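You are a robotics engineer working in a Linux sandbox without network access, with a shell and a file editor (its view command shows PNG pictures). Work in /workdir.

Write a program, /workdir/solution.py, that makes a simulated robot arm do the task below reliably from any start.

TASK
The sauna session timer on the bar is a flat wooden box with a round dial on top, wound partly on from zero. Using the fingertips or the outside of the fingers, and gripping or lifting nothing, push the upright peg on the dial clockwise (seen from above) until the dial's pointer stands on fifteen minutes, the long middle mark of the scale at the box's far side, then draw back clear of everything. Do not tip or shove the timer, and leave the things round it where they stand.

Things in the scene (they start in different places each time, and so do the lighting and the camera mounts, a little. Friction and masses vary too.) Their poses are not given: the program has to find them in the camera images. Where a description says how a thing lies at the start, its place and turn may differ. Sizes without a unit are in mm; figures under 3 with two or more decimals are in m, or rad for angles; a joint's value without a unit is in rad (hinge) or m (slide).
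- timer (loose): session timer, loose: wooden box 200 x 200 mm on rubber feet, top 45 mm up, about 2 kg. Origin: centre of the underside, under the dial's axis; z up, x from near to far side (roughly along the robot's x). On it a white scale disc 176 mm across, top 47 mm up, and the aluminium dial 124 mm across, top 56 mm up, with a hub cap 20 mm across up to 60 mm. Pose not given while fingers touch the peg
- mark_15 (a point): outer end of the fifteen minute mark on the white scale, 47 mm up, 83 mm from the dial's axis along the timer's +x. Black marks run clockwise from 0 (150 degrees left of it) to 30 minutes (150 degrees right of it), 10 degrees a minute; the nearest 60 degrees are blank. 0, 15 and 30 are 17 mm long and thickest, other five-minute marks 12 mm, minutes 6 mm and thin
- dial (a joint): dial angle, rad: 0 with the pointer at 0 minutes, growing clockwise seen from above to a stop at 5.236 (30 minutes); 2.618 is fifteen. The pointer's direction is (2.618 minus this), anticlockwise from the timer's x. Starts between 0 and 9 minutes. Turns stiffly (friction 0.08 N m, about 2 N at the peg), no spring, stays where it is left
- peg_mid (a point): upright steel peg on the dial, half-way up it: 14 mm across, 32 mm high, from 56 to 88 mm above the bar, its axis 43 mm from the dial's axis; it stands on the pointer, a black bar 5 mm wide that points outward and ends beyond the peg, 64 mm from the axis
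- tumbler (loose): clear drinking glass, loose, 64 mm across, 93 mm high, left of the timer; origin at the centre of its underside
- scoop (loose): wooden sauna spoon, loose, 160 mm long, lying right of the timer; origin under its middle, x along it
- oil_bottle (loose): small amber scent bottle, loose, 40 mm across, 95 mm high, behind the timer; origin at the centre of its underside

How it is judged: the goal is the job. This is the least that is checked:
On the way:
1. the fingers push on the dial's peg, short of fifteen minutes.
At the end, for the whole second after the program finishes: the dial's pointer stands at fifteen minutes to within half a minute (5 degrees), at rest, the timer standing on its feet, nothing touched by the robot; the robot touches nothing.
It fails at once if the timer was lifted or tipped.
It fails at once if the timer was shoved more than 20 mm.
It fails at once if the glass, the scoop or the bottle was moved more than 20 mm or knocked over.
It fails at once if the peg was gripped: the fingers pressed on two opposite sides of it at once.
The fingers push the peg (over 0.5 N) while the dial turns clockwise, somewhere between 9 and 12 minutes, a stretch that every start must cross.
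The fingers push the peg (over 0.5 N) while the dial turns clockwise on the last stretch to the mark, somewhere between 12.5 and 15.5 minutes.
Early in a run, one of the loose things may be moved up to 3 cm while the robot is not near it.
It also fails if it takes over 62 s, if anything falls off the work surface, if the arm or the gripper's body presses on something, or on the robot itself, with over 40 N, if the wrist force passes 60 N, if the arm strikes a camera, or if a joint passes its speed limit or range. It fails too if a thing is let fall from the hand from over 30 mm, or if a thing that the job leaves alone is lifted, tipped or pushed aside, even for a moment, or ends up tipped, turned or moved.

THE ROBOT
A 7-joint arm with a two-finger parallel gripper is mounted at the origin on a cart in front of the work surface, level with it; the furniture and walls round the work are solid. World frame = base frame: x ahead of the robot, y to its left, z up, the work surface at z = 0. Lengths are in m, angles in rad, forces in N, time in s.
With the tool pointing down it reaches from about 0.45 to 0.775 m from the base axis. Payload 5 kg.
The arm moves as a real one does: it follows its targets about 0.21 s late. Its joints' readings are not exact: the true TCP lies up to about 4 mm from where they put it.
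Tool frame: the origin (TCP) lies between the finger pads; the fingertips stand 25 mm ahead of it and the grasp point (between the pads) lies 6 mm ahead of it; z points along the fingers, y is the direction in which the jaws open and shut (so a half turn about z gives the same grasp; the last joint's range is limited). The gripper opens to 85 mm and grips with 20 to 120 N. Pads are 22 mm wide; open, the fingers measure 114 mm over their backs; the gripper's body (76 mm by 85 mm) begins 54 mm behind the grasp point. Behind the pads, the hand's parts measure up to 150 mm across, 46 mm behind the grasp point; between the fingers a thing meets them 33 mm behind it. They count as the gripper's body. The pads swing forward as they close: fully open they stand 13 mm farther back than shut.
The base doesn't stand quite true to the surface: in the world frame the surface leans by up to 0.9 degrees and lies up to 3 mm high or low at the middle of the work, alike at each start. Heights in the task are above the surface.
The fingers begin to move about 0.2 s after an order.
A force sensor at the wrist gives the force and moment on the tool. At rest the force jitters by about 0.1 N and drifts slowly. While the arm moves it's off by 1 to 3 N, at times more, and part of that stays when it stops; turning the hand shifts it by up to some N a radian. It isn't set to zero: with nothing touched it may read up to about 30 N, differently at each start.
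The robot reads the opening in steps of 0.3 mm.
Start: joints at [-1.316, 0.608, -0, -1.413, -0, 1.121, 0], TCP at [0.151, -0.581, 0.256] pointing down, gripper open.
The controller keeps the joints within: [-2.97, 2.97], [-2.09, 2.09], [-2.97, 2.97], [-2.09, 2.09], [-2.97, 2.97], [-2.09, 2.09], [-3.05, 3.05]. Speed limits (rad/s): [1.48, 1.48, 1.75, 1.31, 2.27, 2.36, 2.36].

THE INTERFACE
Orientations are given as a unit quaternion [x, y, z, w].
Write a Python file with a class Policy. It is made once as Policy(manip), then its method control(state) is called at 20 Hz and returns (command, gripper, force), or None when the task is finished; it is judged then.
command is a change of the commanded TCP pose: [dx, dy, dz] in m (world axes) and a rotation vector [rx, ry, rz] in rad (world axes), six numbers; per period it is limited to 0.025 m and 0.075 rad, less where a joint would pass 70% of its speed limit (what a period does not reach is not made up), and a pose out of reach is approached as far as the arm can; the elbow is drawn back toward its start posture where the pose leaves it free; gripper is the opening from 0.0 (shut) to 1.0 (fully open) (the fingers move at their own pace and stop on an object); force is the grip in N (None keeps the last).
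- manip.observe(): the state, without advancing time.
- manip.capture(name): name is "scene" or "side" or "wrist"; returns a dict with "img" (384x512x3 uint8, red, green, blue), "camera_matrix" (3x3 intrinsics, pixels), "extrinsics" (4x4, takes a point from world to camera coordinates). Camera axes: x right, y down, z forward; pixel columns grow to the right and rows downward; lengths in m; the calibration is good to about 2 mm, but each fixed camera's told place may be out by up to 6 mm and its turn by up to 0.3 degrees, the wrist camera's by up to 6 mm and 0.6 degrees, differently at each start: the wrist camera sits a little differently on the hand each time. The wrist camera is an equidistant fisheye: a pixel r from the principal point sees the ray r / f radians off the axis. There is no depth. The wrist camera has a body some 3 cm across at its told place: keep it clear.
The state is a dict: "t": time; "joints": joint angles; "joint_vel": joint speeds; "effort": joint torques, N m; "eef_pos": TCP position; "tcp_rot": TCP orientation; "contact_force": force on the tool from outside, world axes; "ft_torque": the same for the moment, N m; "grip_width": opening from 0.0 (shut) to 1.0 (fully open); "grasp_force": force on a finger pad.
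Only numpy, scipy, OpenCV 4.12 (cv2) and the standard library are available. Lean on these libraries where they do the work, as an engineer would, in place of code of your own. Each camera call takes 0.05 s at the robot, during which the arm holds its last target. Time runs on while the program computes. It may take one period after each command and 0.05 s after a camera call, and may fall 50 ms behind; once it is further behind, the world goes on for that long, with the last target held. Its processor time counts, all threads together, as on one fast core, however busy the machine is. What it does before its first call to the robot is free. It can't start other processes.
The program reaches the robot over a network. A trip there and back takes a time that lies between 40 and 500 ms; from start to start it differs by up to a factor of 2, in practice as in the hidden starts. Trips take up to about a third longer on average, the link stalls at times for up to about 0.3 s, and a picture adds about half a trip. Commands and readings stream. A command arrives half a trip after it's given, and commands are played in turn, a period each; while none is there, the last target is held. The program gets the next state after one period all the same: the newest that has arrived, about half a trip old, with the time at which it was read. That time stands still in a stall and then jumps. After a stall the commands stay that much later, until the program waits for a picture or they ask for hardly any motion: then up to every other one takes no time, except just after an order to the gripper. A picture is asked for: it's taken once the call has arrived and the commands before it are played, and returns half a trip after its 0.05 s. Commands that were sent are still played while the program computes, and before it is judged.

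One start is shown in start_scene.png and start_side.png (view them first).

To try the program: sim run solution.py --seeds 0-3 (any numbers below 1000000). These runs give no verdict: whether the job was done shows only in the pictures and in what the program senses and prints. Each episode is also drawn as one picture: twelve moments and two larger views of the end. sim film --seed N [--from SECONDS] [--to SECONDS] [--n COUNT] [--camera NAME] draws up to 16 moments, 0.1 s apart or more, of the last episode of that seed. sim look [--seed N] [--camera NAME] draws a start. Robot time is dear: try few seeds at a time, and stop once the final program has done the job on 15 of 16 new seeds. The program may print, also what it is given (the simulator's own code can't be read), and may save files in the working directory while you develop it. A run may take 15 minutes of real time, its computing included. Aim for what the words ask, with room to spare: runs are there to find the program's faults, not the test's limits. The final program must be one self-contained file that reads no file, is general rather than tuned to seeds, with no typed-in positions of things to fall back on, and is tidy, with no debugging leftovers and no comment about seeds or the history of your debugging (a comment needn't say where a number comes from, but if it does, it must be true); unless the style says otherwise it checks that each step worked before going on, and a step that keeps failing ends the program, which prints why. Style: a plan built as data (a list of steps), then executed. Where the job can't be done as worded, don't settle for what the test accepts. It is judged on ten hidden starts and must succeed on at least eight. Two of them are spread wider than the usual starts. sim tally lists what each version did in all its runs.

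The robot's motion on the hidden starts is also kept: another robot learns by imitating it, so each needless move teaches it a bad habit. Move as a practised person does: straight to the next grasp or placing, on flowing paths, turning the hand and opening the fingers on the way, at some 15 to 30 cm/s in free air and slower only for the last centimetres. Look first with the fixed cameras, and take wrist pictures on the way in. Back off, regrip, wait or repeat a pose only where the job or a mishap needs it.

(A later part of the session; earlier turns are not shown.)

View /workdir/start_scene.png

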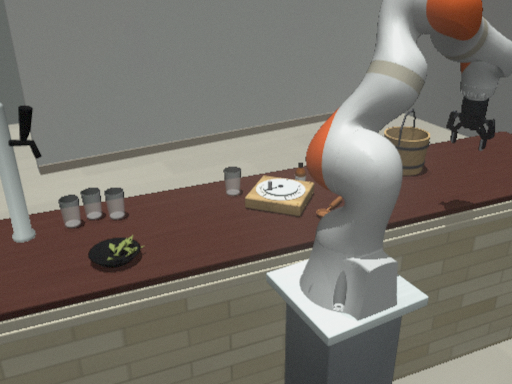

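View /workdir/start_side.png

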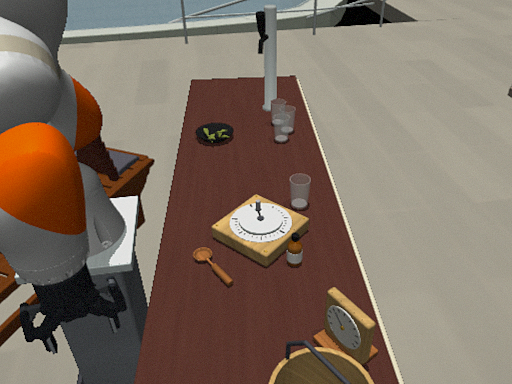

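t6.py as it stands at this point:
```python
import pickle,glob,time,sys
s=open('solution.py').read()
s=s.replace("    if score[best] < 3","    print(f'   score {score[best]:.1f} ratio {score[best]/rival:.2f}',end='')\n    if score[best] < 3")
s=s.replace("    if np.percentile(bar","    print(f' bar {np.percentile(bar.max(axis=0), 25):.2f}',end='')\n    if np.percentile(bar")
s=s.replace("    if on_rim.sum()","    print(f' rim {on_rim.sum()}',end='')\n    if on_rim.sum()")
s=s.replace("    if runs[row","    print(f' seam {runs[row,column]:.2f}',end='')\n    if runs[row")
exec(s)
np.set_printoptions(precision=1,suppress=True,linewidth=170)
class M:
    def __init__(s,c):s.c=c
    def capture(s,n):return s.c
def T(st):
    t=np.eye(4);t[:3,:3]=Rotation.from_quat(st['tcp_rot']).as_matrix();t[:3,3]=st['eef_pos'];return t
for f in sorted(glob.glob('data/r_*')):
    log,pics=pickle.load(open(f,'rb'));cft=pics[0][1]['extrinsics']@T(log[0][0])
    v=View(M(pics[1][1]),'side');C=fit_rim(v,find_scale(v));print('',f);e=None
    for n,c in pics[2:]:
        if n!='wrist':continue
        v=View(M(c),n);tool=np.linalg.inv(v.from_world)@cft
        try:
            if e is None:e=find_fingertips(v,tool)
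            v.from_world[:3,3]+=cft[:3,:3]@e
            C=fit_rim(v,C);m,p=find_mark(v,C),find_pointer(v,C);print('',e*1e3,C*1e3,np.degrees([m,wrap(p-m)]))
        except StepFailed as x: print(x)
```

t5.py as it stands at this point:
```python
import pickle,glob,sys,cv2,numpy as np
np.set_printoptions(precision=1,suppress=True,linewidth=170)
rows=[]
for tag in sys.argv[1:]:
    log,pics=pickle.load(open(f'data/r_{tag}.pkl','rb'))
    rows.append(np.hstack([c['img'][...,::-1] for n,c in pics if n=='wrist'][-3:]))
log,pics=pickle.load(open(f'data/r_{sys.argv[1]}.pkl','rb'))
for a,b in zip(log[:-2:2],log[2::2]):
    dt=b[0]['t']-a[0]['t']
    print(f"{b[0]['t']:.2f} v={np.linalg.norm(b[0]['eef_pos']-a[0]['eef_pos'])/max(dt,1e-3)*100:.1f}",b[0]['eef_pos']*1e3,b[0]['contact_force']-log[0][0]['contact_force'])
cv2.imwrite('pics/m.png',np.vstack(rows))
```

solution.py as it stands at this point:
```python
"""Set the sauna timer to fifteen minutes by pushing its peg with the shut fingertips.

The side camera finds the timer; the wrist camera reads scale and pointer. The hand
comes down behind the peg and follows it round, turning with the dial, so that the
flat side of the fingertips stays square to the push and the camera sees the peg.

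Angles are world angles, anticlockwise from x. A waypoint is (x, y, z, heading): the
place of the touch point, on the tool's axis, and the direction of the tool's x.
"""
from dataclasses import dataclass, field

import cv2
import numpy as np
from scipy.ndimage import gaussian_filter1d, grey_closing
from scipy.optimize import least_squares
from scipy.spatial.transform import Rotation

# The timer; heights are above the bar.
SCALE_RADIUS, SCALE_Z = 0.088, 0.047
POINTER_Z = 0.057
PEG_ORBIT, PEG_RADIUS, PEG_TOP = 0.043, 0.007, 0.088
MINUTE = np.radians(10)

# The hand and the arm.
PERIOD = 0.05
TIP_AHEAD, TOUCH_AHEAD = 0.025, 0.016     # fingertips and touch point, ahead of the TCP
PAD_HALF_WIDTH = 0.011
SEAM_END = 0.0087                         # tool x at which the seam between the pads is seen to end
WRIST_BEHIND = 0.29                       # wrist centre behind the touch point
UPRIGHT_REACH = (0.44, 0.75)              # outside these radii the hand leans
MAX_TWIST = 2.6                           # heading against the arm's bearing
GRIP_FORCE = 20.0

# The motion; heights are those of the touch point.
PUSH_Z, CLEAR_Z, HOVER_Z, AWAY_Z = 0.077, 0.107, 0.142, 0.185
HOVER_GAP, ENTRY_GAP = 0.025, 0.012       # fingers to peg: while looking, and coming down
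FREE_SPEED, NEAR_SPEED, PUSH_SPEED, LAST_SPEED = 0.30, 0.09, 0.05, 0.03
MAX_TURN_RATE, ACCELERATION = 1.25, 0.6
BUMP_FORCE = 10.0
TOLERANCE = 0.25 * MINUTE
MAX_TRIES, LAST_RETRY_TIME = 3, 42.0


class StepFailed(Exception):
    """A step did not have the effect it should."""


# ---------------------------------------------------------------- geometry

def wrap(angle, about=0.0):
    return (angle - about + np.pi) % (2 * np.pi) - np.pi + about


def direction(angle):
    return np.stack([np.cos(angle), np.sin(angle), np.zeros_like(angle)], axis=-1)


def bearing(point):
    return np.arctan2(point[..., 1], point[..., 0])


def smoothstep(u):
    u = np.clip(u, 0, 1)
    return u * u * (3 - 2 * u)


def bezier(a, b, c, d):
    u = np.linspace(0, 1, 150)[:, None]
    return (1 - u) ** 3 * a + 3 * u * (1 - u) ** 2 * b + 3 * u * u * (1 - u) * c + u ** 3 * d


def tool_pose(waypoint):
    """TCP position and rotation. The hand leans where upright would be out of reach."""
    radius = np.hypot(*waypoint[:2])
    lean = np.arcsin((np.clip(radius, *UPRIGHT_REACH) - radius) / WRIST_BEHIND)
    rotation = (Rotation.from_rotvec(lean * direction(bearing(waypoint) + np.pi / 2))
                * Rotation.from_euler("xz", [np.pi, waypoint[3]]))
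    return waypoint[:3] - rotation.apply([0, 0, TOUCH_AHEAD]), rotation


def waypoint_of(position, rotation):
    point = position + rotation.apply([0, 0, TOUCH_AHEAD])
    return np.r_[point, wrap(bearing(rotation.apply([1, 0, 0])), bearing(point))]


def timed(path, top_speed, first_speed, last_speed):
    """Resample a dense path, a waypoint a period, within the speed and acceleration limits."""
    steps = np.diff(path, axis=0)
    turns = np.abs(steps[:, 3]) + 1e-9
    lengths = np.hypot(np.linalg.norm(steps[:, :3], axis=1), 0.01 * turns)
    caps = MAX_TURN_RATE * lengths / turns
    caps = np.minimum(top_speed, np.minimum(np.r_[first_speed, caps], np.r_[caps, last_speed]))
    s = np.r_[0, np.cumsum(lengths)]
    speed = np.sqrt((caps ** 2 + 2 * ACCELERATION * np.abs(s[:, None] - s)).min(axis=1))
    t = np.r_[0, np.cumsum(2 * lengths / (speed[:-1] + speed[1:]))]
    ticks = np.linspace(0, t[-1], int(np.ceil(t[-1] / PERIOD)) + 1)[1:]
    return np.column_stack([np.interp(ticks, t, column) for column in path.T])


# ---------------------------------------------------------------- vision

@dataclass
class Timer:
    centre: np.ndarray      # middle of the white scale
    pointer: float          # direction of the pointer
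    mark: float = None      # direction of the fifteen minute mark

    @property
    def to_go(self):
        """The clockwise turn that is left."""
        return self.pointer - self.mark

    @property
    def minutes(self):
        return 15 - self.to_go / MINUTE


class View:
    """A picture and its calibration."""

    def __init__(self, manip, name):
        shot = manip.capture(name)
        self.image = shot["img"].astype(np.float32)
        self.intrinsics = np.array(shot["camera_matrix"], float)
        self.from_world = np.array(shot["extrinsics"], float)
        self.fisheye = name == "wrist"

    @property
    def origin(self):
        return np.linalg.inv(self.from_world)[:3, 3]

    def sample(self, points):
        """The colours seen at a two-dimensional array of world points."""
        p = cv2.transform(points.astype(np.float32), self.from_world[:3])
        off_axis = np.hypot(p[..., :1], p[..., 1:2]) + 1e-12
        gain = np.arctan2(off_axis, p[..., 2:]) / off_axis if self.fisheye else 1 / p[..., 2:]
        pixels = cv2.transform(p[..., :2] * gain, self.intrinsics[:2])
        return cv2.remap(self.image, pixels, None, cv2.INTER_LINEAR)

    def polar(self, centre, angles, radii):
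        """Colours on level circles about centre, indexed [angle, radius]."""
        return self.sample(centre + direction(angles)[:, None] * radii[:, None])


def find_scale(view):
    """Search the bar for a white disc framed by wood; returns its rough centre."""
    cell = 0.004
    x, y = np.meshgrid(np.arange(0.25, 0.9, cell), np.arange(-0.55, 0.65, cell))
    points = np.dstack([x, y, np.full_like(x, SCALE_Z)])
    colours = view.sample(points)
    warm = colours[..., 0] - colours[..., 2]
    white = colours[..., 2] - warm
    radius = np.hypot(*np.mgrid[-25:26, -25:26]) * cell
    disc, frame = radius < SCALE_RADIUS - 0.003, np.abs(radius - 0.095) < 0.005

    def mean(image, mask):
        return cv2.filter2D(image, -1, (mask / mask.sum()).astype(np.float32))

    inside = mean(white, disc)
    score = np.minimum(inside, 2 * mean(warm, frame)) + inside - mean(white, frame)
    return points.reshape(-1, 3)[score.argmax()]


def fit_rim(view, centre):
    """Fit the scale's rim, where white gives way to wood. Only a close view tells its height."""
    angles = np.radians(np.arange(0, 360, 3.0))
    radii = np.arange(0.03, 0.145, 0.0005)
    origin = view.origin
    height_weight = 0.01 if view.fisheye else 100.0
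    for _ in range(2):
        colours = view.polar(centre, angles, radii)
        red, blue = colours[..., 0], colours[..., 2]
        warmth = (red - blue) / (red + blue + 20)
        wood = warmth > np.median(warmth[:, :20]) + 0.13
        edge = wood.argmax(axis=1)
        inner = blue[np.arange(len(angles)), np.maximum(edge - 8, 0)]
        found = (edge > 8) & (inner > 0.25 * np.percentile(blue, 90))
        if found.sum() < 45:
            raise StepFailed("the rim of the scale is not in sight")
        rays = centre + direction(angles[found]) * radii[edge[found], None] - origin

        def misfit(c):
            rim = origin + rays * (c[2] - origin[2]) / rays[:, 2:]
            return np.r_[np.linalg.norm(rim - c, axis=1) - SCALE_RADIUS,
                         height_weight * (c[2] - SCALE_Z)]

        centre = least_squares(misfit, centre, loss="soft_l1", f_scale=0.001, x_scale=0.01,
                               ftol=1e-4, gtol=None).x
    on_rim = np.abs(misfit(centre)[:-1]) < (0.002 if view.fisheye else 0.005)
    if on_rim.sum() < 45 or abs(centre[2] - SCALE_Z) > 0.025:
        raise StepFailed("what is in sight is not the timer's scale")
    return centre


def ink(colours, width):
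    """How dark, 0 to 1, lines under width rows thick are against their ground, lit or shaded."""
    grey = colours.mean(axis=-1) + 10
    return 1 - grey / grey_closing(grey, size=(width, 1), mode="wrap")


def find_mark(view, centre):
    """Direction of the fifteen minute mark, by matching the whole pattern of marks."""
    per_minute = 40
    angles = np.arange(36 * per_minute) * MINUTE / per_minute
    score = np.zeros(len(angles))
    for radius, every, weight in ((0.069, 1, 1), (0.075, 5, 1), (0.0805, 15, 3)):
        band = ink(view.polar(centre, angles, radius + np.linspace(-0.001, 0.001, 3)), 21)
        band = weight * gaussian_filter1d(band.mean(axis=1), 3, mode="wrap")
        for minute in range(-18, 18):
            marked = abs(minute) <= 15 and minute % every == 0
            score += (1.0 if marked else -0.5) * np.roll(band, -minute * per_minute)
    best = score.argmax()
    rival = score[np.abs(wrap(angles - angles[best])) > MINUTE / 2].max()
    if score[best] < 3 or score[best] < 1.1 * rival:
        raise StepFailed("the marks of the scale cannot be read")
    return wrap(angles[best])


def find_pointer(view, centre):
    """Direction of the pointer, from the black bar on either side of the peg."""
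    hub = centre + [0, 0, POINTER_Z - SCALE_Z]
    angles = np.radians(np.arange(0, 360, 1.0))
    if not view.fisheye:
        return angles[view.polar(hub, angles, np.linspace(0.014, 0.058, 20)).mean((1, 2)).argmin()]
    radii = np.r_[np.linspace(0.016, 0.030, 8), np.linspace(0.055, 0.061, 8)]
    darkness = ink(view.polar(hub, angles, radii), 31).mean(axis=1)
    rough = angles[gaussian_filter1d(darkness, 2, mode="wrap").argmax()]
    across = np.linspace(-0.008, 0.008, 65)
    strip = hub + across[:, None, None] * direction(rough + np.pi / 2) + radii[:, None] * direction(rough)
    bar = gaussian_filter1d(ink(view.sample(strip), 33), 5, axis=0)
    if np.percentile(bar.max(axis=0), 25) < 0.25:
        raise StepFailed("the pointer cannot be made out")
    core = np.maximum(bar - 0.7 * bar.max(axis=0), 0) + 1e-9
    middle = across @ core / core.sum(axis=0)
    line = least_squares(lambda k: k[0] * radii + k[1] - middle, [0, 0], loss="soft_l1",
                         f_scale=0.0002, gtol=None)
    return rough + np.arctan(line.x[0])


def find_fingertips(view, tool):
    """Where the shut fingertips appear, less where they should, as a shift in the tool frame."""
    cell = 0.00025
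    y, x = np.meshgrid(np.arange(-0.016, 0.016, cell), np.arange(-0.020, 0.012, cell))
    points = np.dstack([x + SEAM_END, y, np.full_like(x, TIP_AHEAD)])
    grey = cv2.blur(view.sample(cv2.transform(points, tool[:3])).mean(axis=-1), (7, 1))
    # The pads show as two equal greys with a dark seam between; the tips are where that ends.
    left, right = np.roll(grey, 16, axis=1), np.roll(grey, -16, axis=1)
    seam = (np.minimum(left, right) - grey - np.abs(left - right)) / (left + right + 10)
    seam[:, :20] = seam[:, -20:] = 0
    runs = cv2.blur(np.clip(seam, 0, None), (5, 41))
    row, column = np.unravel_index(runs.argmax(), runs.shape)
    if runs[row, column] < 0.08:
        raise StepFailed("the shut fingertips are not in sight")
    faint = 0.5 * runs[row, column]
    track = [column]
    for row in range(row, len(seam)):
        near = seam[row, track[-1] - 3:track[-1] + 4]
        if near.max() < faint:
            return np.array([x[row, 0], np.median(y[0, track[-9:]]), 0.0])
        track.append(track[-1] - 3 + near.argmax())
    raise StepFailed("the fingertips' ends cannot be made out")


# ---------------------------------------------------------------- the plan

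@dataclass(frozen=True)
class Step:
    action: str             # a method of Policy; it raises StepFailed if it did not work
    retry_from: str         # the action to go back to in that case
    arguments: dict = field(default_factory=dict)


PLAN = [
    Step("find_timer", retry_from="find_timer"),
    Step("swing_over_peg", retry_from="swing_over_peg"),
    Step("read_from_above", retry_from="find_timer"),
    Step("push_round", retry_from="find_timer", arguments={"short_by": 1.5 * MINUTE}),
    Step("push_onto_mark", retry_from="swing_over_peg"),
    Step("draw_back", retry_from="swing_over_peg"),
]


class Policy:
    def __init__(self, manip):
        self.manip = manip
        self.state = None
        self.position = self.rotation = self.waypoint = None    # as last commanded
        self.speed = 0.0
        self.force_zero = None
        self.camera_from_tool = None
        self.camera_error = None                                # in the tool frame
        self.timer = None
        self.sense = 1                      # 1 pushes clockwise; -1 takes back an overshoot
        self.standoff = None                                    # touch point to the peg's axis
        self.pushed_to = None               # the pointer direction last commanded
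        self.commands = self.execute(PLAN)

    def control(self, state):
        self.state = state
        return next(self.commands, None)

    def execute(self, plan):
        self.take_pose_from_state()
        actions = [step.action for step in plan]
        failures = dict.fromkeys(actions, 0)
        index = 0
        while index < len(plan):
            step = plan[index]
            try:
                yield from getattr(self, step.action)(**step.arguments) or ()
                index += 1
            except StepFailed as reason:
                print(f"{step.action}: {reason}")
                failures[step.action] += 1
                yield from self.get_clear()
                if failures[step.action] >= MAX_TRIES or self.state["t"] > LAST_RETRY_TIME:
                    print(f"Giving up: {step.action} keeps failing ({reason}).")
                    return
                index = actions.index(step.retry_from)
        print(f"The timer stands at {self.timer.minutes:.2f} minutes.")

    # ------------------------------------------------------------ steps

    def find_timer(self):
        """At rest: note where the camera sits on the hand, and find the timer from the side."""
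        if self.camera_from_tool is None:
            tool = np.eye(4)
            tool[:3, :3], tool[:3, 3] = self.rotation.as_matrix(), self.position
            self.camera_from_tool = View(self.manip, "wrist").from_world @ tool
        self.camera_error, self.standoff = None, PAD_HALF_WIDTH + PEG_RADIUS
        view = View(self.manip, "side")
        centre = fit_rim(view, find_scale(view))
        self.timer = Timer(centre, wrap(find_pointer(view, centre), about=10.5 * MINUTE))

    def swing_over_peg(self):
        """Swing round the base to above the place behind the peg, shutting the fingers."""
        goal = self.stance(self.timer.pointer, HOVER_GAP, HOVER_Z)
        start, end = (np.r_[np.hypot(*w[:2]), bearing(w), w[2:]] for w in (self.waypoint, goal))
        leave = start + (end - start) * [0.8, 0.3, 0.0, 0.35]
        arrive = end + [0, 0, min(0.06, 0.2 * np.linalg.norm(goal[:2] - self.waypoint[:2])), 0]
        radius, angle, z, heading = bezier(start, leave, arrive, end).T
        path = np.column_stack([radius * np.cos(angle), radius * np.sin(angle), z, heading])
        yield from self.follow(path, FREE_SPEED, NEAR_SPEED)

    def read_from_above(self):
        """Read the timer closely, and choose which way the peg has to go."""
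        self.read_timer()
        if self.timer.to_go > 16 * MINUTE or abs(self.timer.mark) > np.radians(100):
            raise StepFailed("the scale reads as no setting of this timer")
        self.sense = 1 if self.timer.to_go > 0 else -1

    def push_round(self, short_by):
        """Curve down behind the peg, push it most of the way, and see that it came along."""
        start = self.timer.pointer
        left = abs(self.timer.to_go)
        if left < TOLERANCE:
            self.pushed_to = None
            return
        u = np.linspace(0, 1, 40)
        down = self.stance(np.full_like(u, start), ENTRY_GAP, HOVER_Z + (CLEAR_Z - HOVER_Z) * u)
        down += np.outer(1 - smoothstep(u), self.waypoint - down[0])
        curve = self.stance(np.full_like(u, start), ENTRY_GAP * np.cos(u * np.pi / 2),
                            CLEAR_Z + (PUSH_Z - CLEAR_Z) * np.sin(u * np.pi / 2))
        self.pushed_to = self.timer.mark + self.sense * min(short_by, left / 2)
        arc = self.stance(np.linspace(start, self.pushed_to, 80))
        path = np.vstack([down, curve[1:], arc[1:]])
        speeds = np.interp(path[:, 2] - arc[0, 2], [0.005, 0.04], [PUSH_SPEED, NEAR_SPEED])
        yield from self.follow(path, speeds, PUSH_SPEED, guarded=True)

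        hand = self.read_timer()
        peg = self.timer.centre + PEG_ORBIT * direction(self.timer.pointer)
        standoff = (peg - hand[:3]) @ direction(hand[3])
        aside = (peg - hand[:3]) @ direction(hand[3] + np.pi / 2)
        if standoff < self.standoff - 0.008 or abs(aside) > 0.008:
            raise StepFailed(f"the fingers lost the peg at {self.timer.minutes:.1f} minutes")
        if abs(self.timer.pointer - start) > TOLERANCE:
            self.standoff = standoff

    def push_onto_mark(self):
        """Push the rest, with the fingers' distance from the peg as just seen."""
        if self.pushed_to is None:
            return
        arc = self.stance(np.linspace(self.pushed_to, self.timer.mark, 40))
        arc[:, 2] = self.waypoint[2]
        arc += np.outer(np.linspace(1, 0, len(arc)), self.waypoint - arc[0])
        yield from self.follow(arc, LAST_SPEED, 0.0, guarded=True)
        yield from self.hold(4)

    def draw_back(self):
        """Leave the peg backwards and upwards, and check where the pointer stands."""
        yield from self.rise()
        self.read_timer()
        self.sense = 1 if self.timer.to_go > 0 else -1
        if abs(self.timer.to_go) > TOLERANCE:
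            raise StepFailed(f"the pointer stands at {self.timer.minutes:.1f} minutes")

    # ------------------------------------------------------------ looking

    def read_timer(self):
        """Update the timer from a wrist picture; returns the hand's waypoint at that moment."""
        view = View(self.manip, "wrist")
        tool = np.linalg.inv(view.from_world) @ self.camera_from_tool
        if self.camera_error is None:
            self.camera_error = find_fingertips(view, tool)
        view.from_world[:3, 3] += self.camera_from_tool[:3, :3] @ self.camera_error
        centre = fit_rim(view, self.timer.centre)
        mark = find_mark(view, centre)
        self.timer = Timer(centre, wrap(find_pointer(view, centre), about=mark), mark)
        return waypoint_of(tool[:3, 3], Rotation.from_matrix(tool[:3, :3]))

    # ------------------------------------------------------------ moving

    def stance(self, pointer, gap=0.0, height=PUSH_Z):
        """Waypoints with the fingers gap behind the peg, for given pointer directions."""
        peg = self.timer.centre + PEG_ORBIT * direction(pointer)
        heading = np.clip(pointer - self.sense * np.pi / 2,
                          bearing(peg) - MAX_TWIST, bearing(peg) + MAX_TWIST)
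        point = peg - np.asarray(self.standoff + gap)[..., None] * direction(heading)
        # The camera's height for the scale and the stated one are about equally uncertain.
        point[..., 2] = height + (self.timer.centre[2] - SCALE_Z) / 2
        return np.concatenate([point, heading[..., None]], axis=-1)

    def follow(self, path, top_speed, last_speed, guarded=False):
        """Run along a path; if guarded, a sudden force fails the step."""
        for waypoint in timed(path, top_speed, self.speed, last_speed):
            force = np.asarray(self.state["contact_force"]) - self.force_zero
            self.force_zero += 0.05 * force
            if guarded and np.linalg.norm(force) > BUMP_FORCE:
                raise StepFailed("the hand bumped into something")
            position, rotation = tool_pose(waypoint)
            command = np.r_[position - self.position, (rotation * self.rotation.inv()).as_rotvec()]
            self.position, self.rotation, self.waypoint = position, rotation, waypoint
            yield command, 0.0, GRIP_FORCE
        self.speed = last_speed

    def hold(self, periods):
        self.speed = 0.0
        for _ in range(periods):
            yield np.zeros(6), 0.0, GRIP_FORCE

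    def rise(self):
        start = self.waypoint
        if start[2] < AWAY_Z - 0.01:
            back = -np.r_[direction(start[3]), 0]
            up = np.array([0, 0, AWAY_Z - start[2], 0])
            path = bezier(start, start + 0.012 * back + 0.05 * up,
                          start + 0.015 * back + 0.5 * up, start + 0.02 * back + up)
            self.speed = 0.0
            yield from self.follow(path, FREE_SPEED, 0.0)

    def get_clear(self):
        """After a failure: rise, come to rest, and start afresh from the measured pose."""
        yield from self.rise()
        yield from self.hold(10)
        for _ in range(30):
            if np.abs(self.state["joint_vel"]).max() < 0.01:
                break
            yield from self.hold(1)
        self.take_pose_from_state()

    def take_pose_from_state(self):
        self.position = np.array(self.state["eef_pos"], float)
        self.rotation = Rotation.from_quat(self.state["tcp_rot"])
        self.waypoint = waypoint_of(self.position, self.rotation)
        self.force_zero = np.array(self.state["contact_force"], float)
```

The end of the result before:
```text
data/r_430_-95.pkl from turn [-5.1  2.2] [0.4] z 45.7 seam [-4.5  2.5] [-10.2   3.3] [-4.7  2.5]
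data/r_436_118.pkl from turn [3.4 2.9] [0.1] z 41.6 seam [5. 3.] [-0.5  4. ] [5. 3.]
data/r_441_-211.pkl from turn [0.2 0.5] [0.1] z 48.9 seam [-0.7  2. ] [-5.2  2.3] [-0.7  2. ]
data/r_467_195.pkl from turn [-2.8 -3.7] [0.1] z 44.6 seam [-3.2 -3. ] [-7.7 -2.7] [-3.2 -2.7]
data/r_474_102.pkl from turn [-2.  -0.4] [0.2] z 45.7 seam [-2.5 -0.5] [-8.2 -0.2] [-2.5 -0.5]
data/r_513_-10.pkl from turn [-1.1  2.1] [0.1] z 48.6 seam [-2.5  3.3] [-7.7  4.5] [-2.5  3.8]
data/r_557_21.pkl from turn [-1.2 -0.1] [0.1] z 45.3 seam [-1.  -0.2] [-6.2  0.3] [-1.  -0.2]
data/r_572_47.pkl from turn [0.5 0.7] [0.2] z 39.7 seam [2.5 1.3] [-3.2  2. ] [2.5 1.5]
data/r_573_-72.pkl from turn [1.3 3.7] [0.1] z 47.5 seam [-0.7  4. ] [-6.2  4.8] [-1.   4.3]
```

```bash
cd /workdir; cat > fault.py <<'E'
_B2=Policy
class Policy(_B2):
    a=b=True
    def find_timer(s):
        super().find_timer()
        if s.a: s.a=False;s.timer.centre=s.timer.centre+0.033*direction(s.timer.pointer-np.pi/2+.3)
    def push_onto_mark(s):
        if s.b: s.b=False;s.timer.mark-=.2
        yield from super().push_onto_mark()
E
cat solution.py hook.py fault.py > devf.py; sim run devf.py --seeds 14-15 | grep -v drawn;  cat solution.py hook.py > dev.py; sim run dev.py --seeds 10-13 | grep -v drawn
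```

```text
seed 14: ran (16.84 s)
  peaks (forces smoothed over 0.04 s; joint_speed as a share of its limit): {'wrist_N': 4.4, 'joint_speed': 0.5}
  printed:
    side [498.3 -61.8  47. ] 170
    t=2.83 C=[496.1 -55.1  44.9] mark=41.5 min=2.18 standoff=41.2 aside=0.8 z=164 cam=[-3.5  3. ]
    t=5.90 C=[498.2 -55.9  46.1] mark=41.5 min=11.93 standoff=17.8 aside=0.2 z=76 cam=[-3.5  3. ]
    t=7.97 C=[498.4 -56.4  46.1] mark=41.5 min=16.07 standoff=36.2 aside=-0.5 z=170 cam=[-3.5  3. ]
    draw_back: the pointer stands at 16.1 minutes
    t=12.70 C=[496.2 -56.4  46.8] mark=41.5 min=16.05 standoff=37.0 aside=13.0 z=152 cam=[-3.5  3. ]
    t=13.97 C=[496.6 -56.6  46.7] mark=41.5 min=16.05 standoff=21.1 aside=-0.2 z=80 cam=[-3.5  3. ]
    t=15.39 C=[495.8 -56.8  46.6] mark=41.5 min=14.99 standoff=37.3 aside=0.9 z=170 cam=[-3.5  3. ]
    The timer stands at 14.99 minutes.
    maxq [1.32 0.76 0.51 1.97 0.37 1.12 2.26] 498_-62
seed 15: ran (17.94 s)
  peaks (forces smoothed over 0.04 s; joint_speed as a share of its limit): {'wrist_N': 4.55, 'joint_speed': 0.5}
  printed:
    side [520.4 207.9  47. ] 107
    t=4.07 C=[518.  213.5  47.7] mark=-7.5 min=3.53 standoff=4.9 aside=23.3 z=160 cam=[-0.7 -4.2]
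    t=6.93 C=[519.6 211.   47.3] mark=-8.5 min=11.89 standoff=18.7 aside=0.8 z=77 cam=[-0.7 -4.2]
    t=9.05 C=[519.8 211.5  48.4] mark=-7.7 min=16.20 standoff=37.1 aside=-0.2 z=170 cam=[-0.7 -4.2]
    draw_back: the pointer stands at 16.2 minutes
    t=13.77 C=[517.6 210.7  47.6] mark=-6.8 min=16.19 standoff=37.3 aside=9.1 z=153 cam=[-0.7 -4.2]
    t=15.04 C=[518.9 212.1  47.4] mark=-7.7 min=16.17 standoff=23.5 aside=-0.9 z=80 cam=[-0.7 -4.2]
    t=16.51 C=[518.  210.7  49.3] mark=-7.7 min=15.21 standoff=34.2 aside=1.2 z=170 cam=[-0.7 -4.2]
    The timer stands at 15.21 minutes.
    maxq [1.32 0.86 0.42 1.71 0.34 1.12 2.26] 520_208
2 run
seed 10: ran (9.52 s)
  peaks (forces smoothed over 0.04 s; joint_speed as a share of its limit): {'wrist_N': 4.83, 'joint_speed': 0.35}
  printed:
    side [505.7  27.6  47. ] 122
    t=3.13 C=[502.   16.8  40.7] mark=-11.5 min=1.50 standoff=41.4 aside=17.8 z=163 cam=[-2.7 -2.7]
    t=6.33 C=[503.9  17.7  41.5] mark=-11.5 min=12.18 standoff=16.9 aside=2.1 z=74 cam=[-2.7 -2.7]
    t=8.07 C=[504.6  17.4  41.1] mark=-11.8 min=14.97 standoff=35.8 aside=0.4 z=169 cam=[-2.7 -2.7]
    The timer stands at 14.97 minutes.
    maxq [1.32 0.77 0.42 1.97 0.31 1.12 1.73] 506_28
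seed 11: ran (9.35 s)
  peaks (forces smoothed over 0.04 s; joint_speed as a share of its limit): {'wrist_N': 4.47, 'joint_speed': 0.36}
  printed:
    side [502.2 120.1  47. ] 61
    t=3.73 C=[497.1 114.5  42.6] mark=-32.5 min=5.94 standoff=23.1 aside=10.0 z=161 cam=[-4.5  3. ]
    t=6.16 C=[498.5 114.6  43. ] mark=-33.3 min=12.20 standoff=17.9 aside=1.6 z=75 cam=[-4.5  3. ]
    t=7.89 C=[498.3 115.2  43.9] mark=-32.7 min=15.04 standoff=36.5 aside=-0.7 z=170 cam=[-4.5  3. ]
    The timer stands at 15.04 minutes.
    maxq [1.32 0.77 0.22 1.76 0.22 1.12 2.26] 502_120
seed 12: ran (9.82 s)
  peaks (forces smoothed over 0.04 s; joint_speed as a share of its limit): {'wrist_N': 4.62, 'joint_speed': 0.37}
  printed:
    side [594.8 176.7  47. ] 104
    t=3.96 C=[600.  177.9  46.1] mark=-4.2 min=4.19 standoff=44.4 aside=28.4 z=160 cam=[0.3 1.3]
    t=6.67 C=[600.8 176.3  47. ] mark=-4.5 min=12.16 standoff=19.3 aside=0.2 z=77 cam=[0.3 1.3]
    t=8.39 C=[600.6 175.8  46.4] mark=-4.5 min=14.93 standoff=38.0 aside=-0.5 z=170 cam=[0.3 1.3]
    The timer stands at 14.93 minutes.
    maxq [1.32 0.98 0.27 1.55 0.21 1.12 1.88] 595_177
seed 13: ran (9.25 s)
  peaks (forces smoothed over 0.04 s; joint_speed as a share of its limit): {'wrist_N': 3.55, 'joint_speed': 0.36}
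  printed:
    side [546.9  53.5  47. ] 94
    t=3.45 C=[547.5  50.5  46.9] mark=-9.7 min=4.60 standoff=38.7 aside=23.7 z=162 cam=[-1.2  4.8]
    t=6.09 C=[546.8  50.1  47.8] mark=-9.7 min=12.41 standoff=19.3 aside=-0.2 z=77 cam=[-1.2  4.8]
    t=7.78 C=[545.7  49.4  47.5] mark=-9.7 min=14.97 standoff=38.7 aside=-1.3 z=170 cam=[-1.2  4.8]
    The timer stands at 14.97 minutes.
    maxq [1.32 0.83 0.29 1.78 0.22 1.12 1.77] 547_54
4 run
```

```bash
cd /workdir; python t6.py | grep -A6 -E '520_208|502_120'; python t5.py 520_208 502_120 506_28 >/dev/null
```

View /workdir/pics/m.png

```text
 rim 117 data/r_502_120.pkl
 seam 0.38 rim 108   score 10.7 ratio 1.40 bar 0.62 [-4.5  3.   0. ] [497.1 114.5  42.6] [-32.5  90.6]
 rim 91   score 12.3 ratio 1.26 bar 0.79 [-4.5  3.   0. ] [498.5 114.6  43. ] [-33.3  28. ]
 rim 115   score 17.4 ratio 1.63 bar 0.75 [-4.5  3.   0. ] [498.3 115.2  43.9] [-32.7  -0.4]
 rim 117 data/r_506_28.pkl
 seam 0.38 rim 114   score 17.8 ratio 1.60 bar 0.75 [-2.7 -2.7  0. ] [502.   16.8  40.7] [-11.5 135. ]
 rim 89   score 15.2 ratio 1.32 bar 0.78 [-2.7 -2.7  0. ] [503.9  17.7  41.5] [-11.5  28.2]
--
 rim 115 data/r_520_208.pkl
 seam 0.26 rim 104   score 6.4 ratio 1.28 bar 0.61 [-0.7 -4.2  0. ] [518.  213.5  47.7] [ -7.5 114.7]
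 rim 91   score 10.6 ratio 1.29 bar 0.60 [-0.7 -4.2  0. ] [519.6 211.   47.3] [-8.5 31.1]
 rim 113   score 16.3 ratio 1.61 bar 0.57 [-0.7 -4.2  0. ] [519.8 211.5  48.4] [ -7.7 -12. ]
 rim 111   score 12.3 ratio 1.43 bar 0.59 [-0.7 -4.2  0. ] [517.6 210.7  47.7] [ -6.8 -11.9]
 rim 91   score 13.0 ratio 1.53 bar 0.64 [-0.7 -4.2  0. ] [518.9 212.1  47.4] [ -7.7 -11.7]
 rim 112   score 15.0 ratio 1.65 bar 0.60 [-0.7 -4.2  0. ] [518.  210.7  49.3] [-7.7 -2.1]
```

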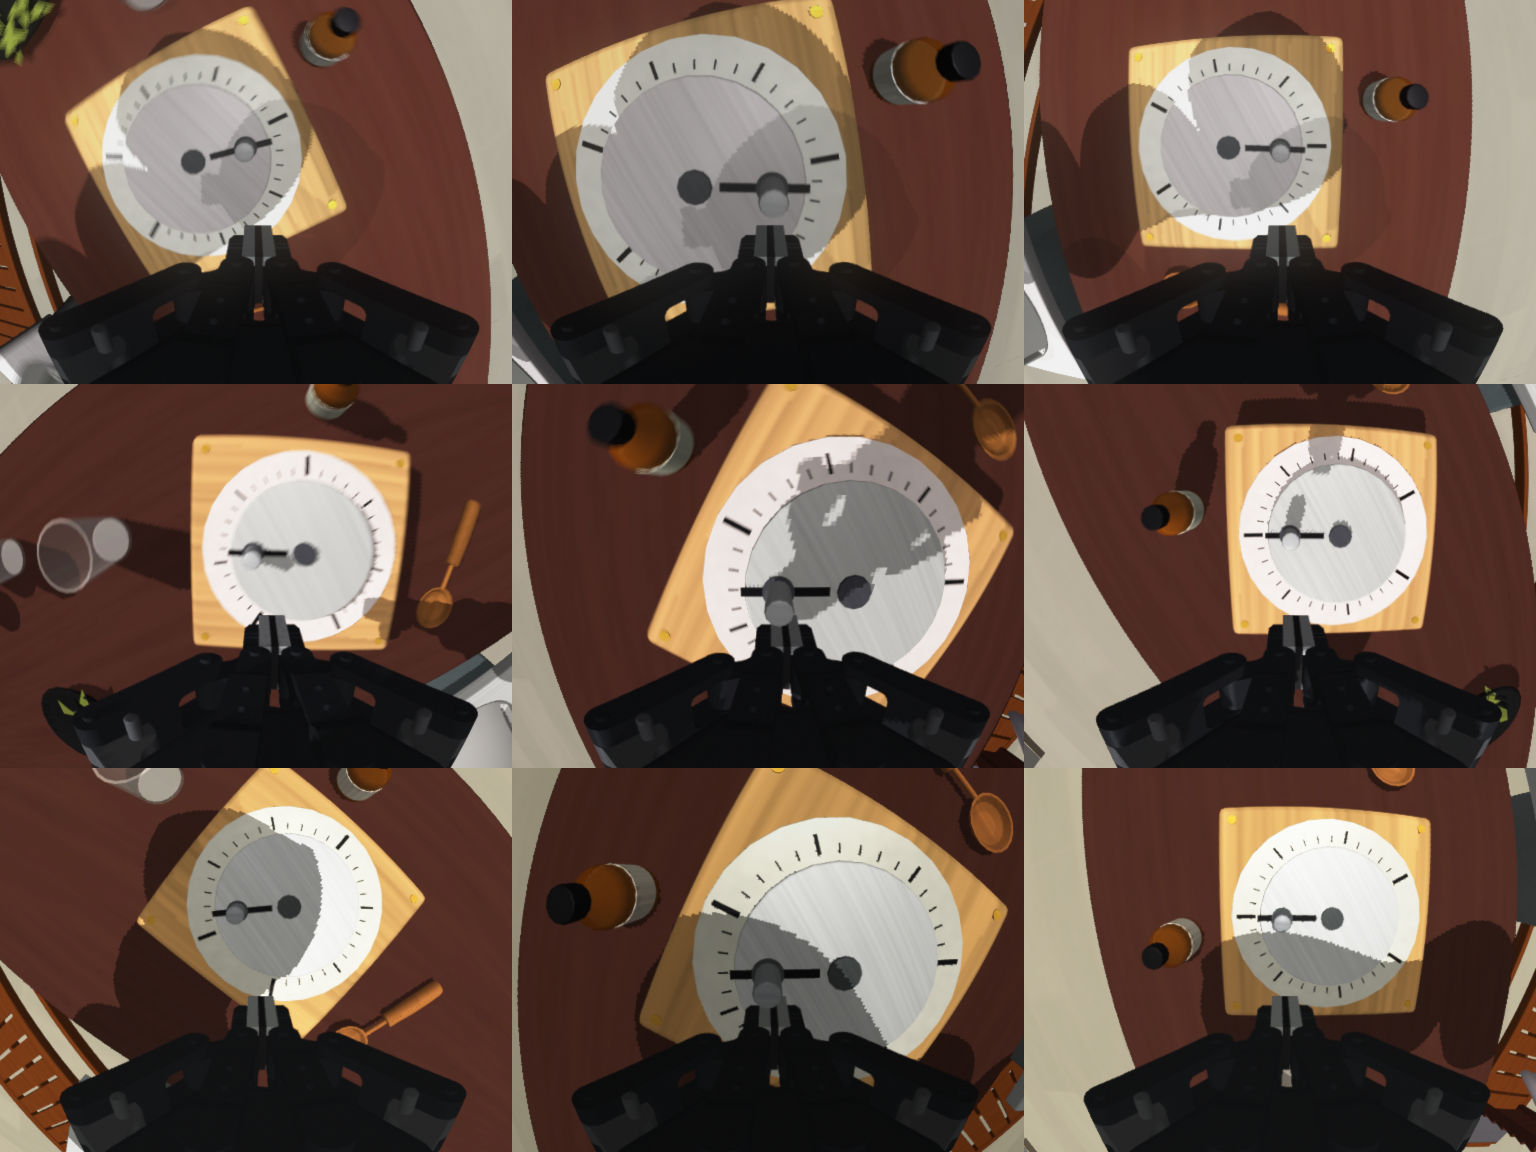

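```bash
cd /workdir; python - <<'E'
s=open('solution.py').read()
a="        yield from self.follow(path, FREE_SPEED, NEAR_SPEED)\n"
assert a in s
s=s.replace(a,"""        # Easing off at the end keeps the wrist picture sharp.
        distance = np.linalg.norm(path[:, :3] - goal[:3], axis=1)
        speeds = np.interp(distance, [0.01, 0.11], [NEAR_SPEED, FREE_SPEED])
        yield from self.follow(path, speeds, NEAR_SPEED)
""")
s=s.replace("# tool x at which the seam between the pads is seen to end","# tool x where the pads' seam is seen to end")
open('solution.py','w').write(s)
E
sim run solution.py --seeds 100-107 | grep -v drawn
```

```text
seed 100: ran (9.32 s)
  peaks (forces smoothed over 0.04 s; joint_speed as a share of its limit): {'wrist_N': 4.33, 'joint_speed': 0.35}
  printed:
    The timer stands at 15.06 minutes.
seed 101: ran (9.14 s)
  peaks (forces smoothed over 0.04 s; joint_speed as a share of its limit): {'wrist_N': 4.36, 'joint_speed': 0.35}
  printed:
    The timer stands at 14.89 minutes.
seed 102: ran (9.5 s)
  peaks (forces smoothed over 0.04 s; joint_speed as a share of its limit): {'wrist_N': 4.05, 'joint_speed': 0.34}
  printed:
    The timer stands at 15.07 minutes.
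seed 103: ran (9.07 s)
  peaks (forces smoothed over 0.04 s; joint_speed as a share of its limit): {'wrist_N': 4.17, 'joint_speed': 0.37}
  printed:
    The timer stands at 14.95 minutes.
seed 104: ran (9.84 s)
  peaks (forces smoothed over 0.04 s; joint_speed as a share of its limit): {'wrist_N': 3.77, 'joint_speed': 0.36}
  printed:
    The timer stands at 14.97 minutes.
seed 105: ran (10.19 s)
  peaks (forces smoothed over 0.04 s; joint_speed as a share of its limit): {'wrist_N': 4.62, 'joint_speed': 0.38}
  printed:
    The timer stands at 14.97 minutes.
seed 106: ran (8.73 s)
  peaks (forces smoothed over 0.04 s; joint_speed as a share of its limit): {'wrist_N': 4.06, 'joint_speed': 0.36}
  printed:
    The timer stands at 14.89 minutes.
seed 107: ran (9.13 s)
  peaks (forces smoothed over 0.04 s; joint_speed as a share of its limit): {'wrist_N': 4.17, 'joint_speed': 0.37}
  printed:
    The timer stands at 14.94 minutes.
8 run
```

```bash
cd /workdir; sim run solution.py --seeds 108-115 | grep -v drawn; python - <<'E'
import cv2,glob,numpy as np,subprocess,re
W=[];D=[]
for s in range(100,116):
    im=cv2.imread(glob.glob(f'pics/film_*_{s}.png')[0]);W.append(cv2.resize(im[745:965,210:460],None,fx=1.6,fy=1.6,interpolation=cv2.INTER_CUBIC))
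    o=subprocess.run(f'sim film --seed {s} --from 0.1 --to 8.7 --n 2 --camera side'.split(),capture_output=True,text=True).stdout
    p=cv2.imread(re.search(r'/\S+png',o).group());a=p[:,:600];b=p[:,600:]
    D.append(np.hstack([b[140:390,190:440],np.clip(cv2.absdiff(a,b)[140:390,190:440]*3.,0,255).astype(np.uint8)]))
g=lambda L:np.vstack([np.hstack(L[i:i+4]) for i in range(0,16,4)])
cv2.imwrite('pics/m.png',g(W));cv2.imwrite('pics/a.png',g(D))
E
```

View /workdir/pics/m.png

View /workdir/pics/a.png

```text
seed 108: ran (9.81 s)
  peaks (forces smoothed over 0.04 s; joint_speed as a share of its limit): {'wrist_N': 4.31, 'joint_speed': 0.37}
  printed:
    The timer stands at 14.97 minutes.
seed 109: ran (9.47 s)
  peaks (forces smoothed over 0.04 s; joint_speed as a share of its limit): {'wrist_N': 3.51, 'joint_speed': 0.34}
  printed:
    The timer stands at 14.91 minutes.
seed 110: ran (9.36 s)
  peaks (forces smoothed over 0.04 s; joint_speed as a share of its limit): {'wrist_N': 4.69, 'joint_speed': 0.36}
  printed:
    The timer stands at 14.91 minutes.
seed 111: ran (9.31 s)
  peaks (forces smoothed over 0.04 s; joint_speed as a share of its limit): {'wrist_N': 4.57, 'joint_speed': 0.39}
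  printed:
    The timer stands at 14.96 minutes.
seed 112: ran (9.87 s)
  peaks (forces smoothed over 0.04 s; joint_speed as a share of its limit): {'wrist_N': 4.77, 'joint_speed': 0.36}
  printed:
    The timer stands at 14.98 minutes.
seed 113: ran (8.82 s)
  peaks (forces smoothed over 0.04 s; joint_speed as a share of its limit): {'wrist_N': 4.84, 'joint_speed': 0.35}
  printed:
    The timer stands at 14.92 minutes.
seed 114: ran (8.31 s)
  peaks (forces smoothed over 0.04 s; joint_speed as a share of its limit): {'wrist_N': 3.85, 'joint_speed': 0.35}
  printed:
    The timer stands at 14.94 minutes.
seed 115: ran (9.07 s)
  peaks (forces smoothed over 0.04 s; joint_speed as a share of its limit): {'wrist_N': 4.7, 'joint_speed': 0.36}
  printed:
    The timer stands at 15.02 minutes.
8 run
```

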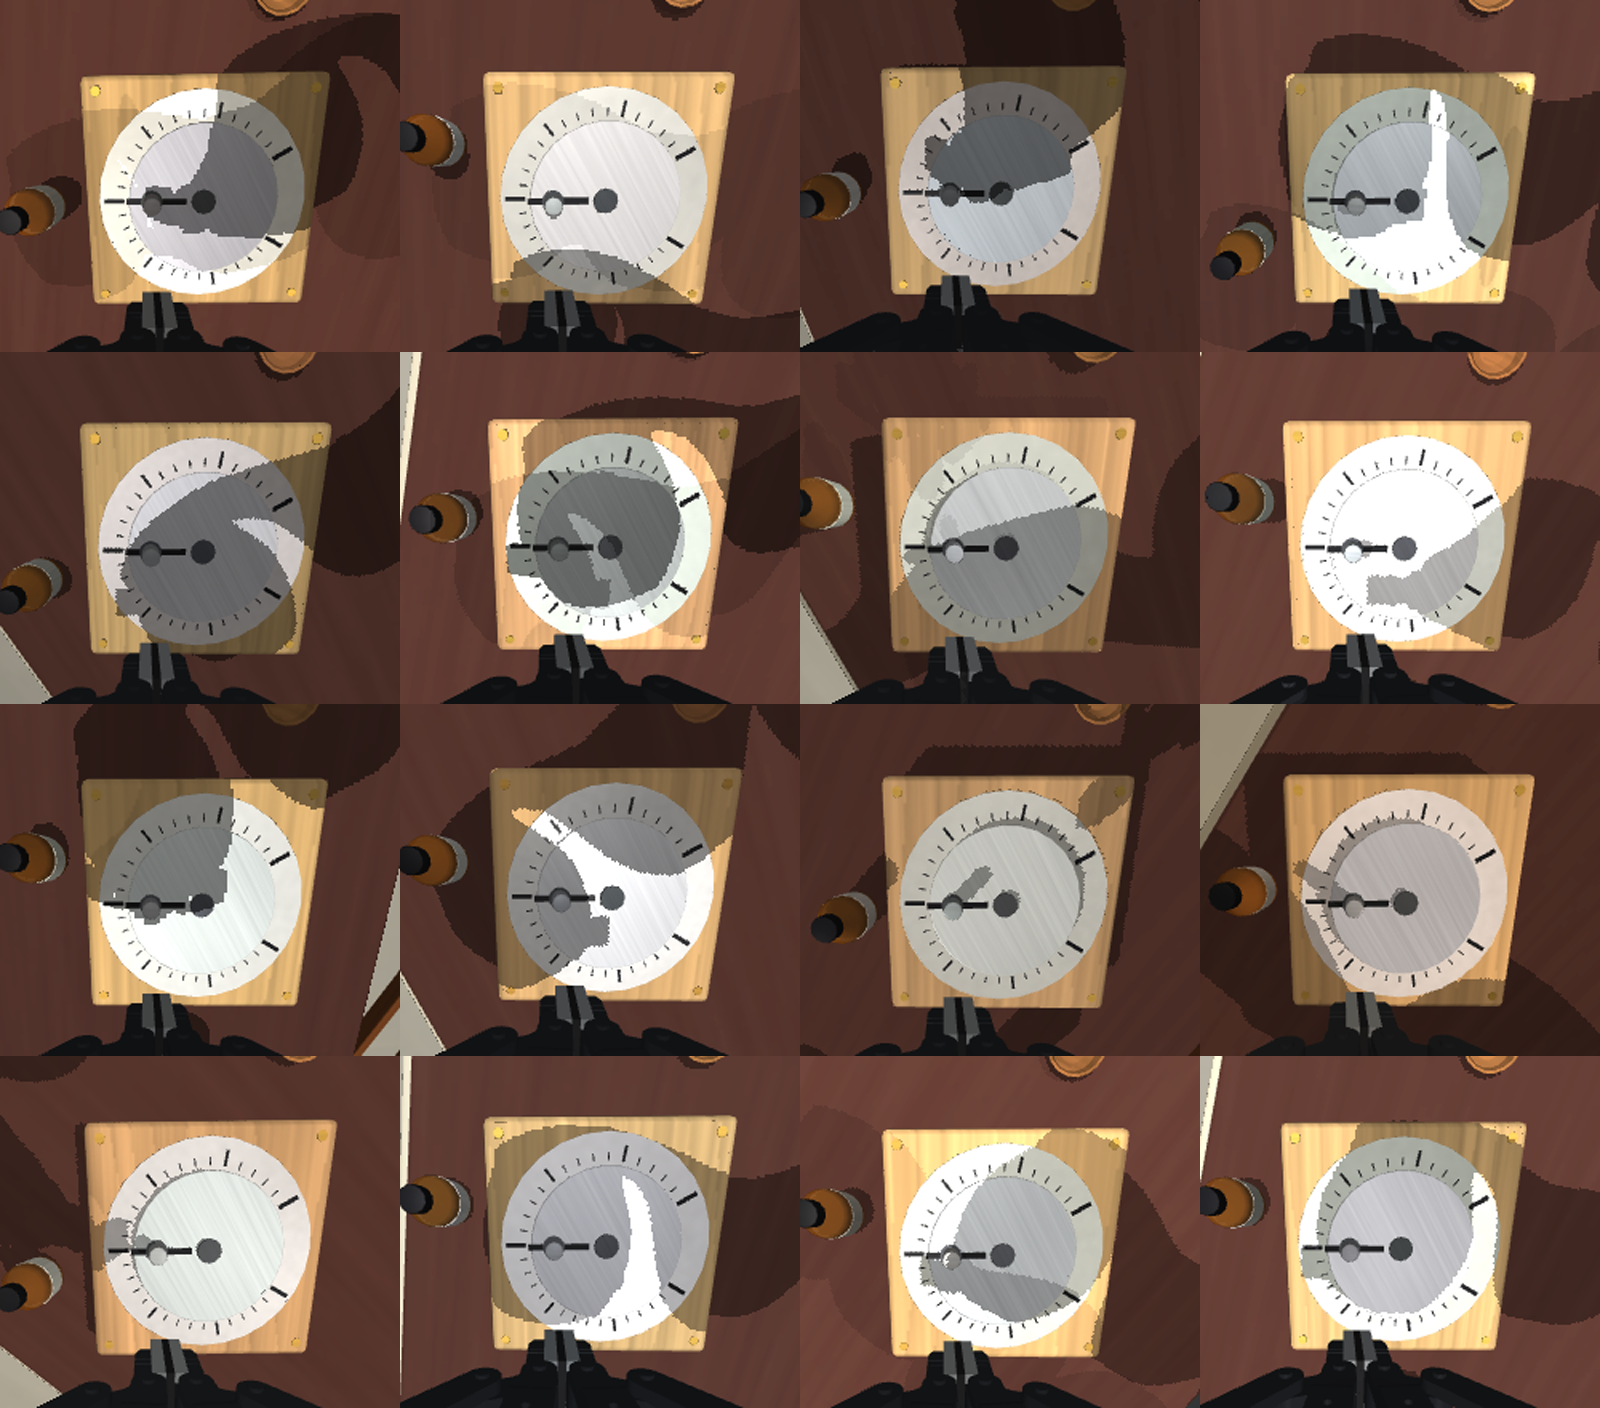

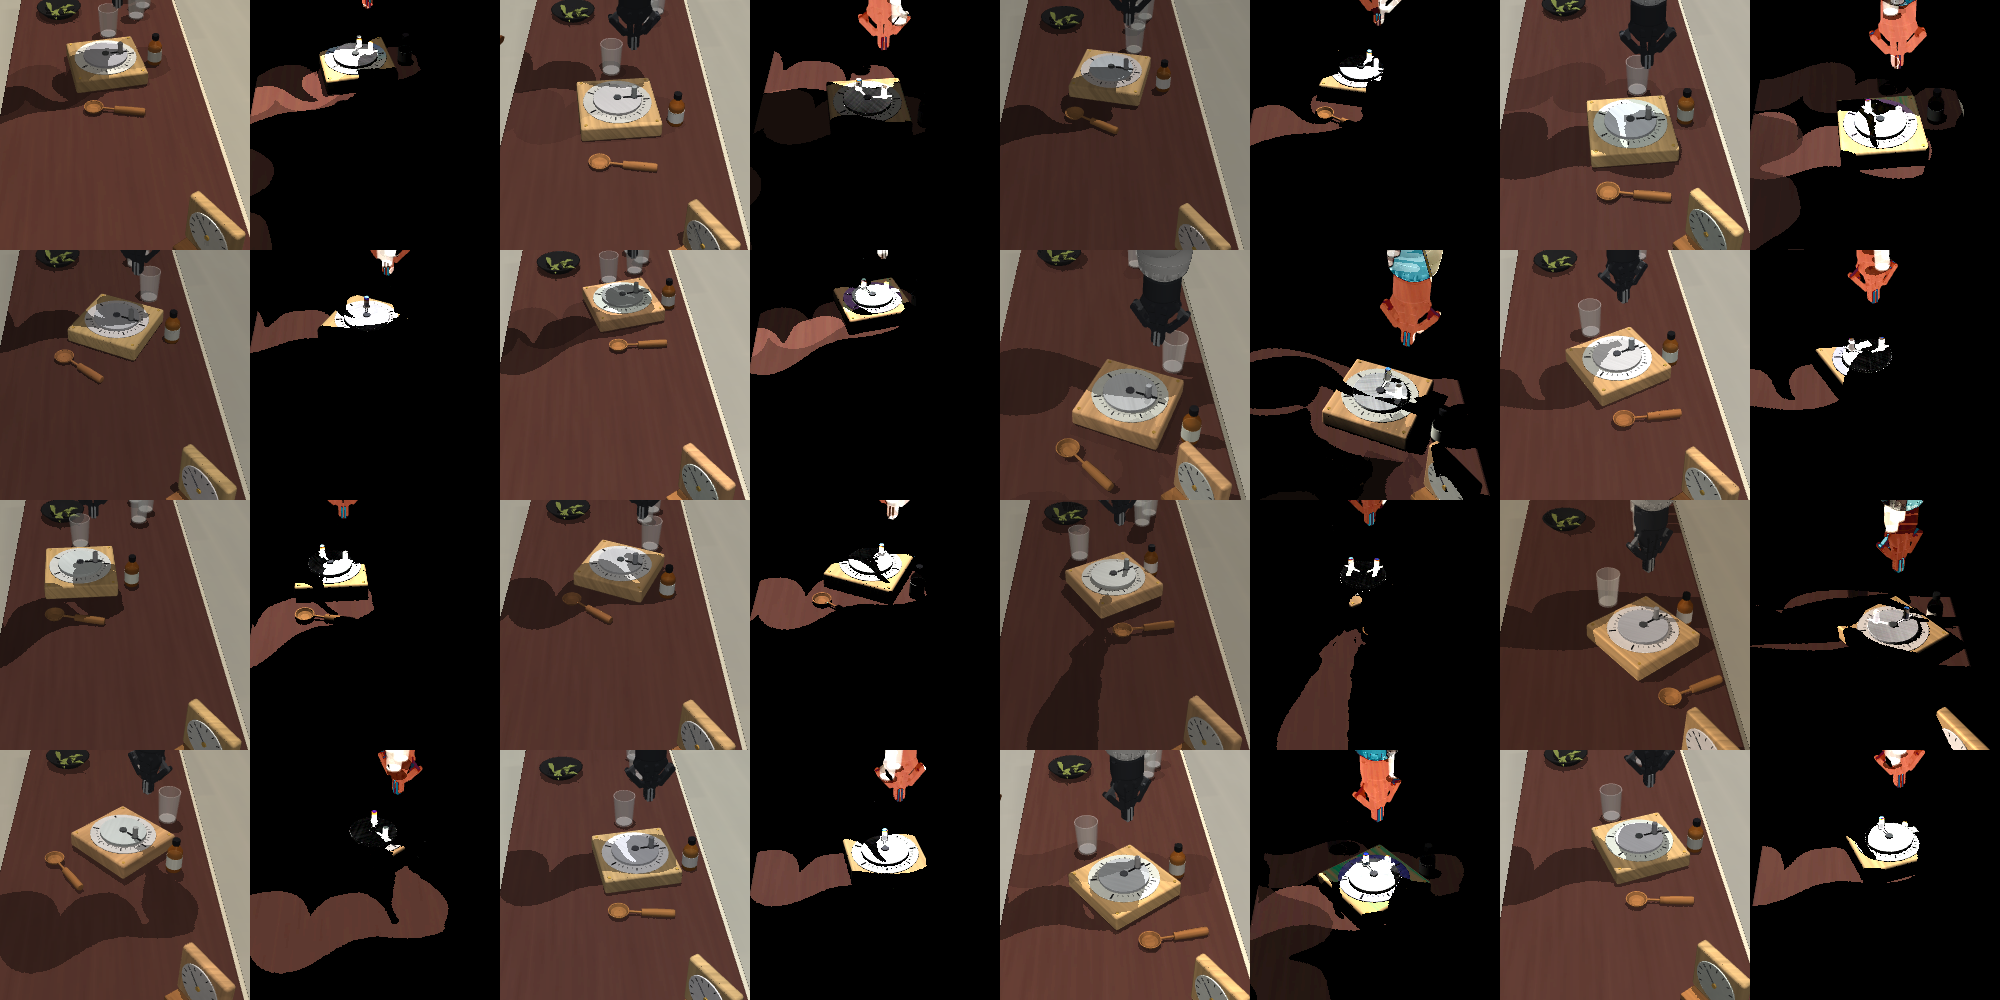

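```bash
cd /workdir; sim tally; sed -n 1,45p solution.py; grep -n -iE "seed|debug|open\(|pickle" solution.py; rm -f probe*.py dev*.py soldbg.py t[0-9].py hook.py fault.py; ls
```

```text
version 1, probe.py: 4 runs, on seeds 0-3; peak wrist force 0 N, highest fall 0 mm, largest shift of a thing to be left alone 0 mm
version 2, probe2.py: 2 runs, on seeds 1-2; peak wrist force 2 N, highest fall 0 mm, largest shift of a thing to be left alone 0 mm
version 3, dev.py: 3 runs, on seeds 1-3; peak wrist force 5 N, highest fall 0 mm, largest shift of a thing to be left alone 0 mm
version 4, dev.py: 6 runs, on seeds 4-9; peak wrist force 5 N, highest fall 0 mm, largest shift of a thing to be left alone 0 mm
version 5, devf.py: 2 runs, on seeds 14-15; peak wrist force 4 N, highest fall 0 mm, largest shift of a thing to be left alone 0 mm
version 6, dev.py: 4 runs, on seeds 10-13; peak wrist force 5 N, highest fall 0 mm, largest shift of a thing to be left alone 0 mm
version 7, solution.py as it stands: 16 runs, on seeds 100-115; peak wrist force 5 N, highest fall 0 mm, largest shift of a thing to be left alone 0 mm
"""Set the sauna timer to fifteen minutes by pushing its peg with the shut fingertips.

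The side camera finds the timer; the wrist camera reads scale and pointer. The hand
comes down behind the peg and follows it round, turning with the dial, so that the
flat side of the fingertips stays square to the push and the camera sees the peg.

Angles are world angles, anticlockwise from x. A waypoint is (x, y, z, heading): the
place of the touch point, on the tool's axis, and the direction of the tool's x.
"""
from dataclasses import dataclass, field

import cv2
import numpy as np
from scipy.ndimage import gaussian_filter1d, grey_closing
from scipy.optimize import least_squares
from scipy.spatial.transform import Rotation

# The timer; heights are above the bar.
SCALE_RADIUS, SCALE_Z = 0.088, 0.047
POINTER_Z = 0.057
PEG_ORBIT, PEG_RADIUS, PEG_TOP = 0.043, 0.007, 0.088
MINUTE = np.radians(10)

# The hand and the arm.
PERIOD = 0.05
TIP_AHEAD, TOUCH_AHEAD = 0.025, 0.016     # fingertips and touch point, ahead of the TCP
PAD_HALF_WIDTH = 0.011
SEAM_END = 0.0087                         # tool x where the pads' seam is seen to end
WRIST_BEHIND = 0.29                       # wrist centre behind the touch point
UPRIGHT_REACH = (0.44, 0.75)              # outside these radii the hand leans
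MAX_TWIST = 2.6                           # heading against the arm's bearing
GRIP_FORCE = 20.0

# The motion; heights are those of the touch point.
PUSH_Z, CLEAR_Z, HOVER_Z, AWAY_Z = 0.077, 0.107, 0.142, 0.185
HOVER_GAP, ENTRY_GAP = 0.025, 0.012       # fingers to peg: while looking, and coming down
FREE_SPEED, NEAR_SPEED, PUSH_SPEED, LAST_SPEED = 0.30, 0.09, 0.05, 0.03
MAX_TURN_RATE, ACCELERATION = 1.25, 0.6
BUMP_FORCE = 10.0
TOLERANCE = 0.25 * MINUTE
MAX_TRIES, LAST_RETRY_TIME = 3, 42.0


class StepFailed(Exception):
    """A step did not have the effect it should."""
data
pics
solution.py
start_scene.png
start_side.png
```

```bash
cd /workdir; sed -i 's/^PEG_ORBIT, PEG_RADIUS, PEG_TOP = 0.043, 0.007, 0.088/PEG_ORBIT, PEG_RADIUS = 0.043, 0.007/' solution.py; grep -c PEG_TOP solution.py; sim run solution.py --seeds 116 | grep -v drawn
```

```text
0
seed 116: ran (9.39 s)
  peaks (forces smoothed over 0.04 s; joint_speed as a share of its limit): {'wrist_N': 4.49, 'joint_speed': 0.37}
  printed:
    The timer stands at 15.05 minutes.
1 run
```

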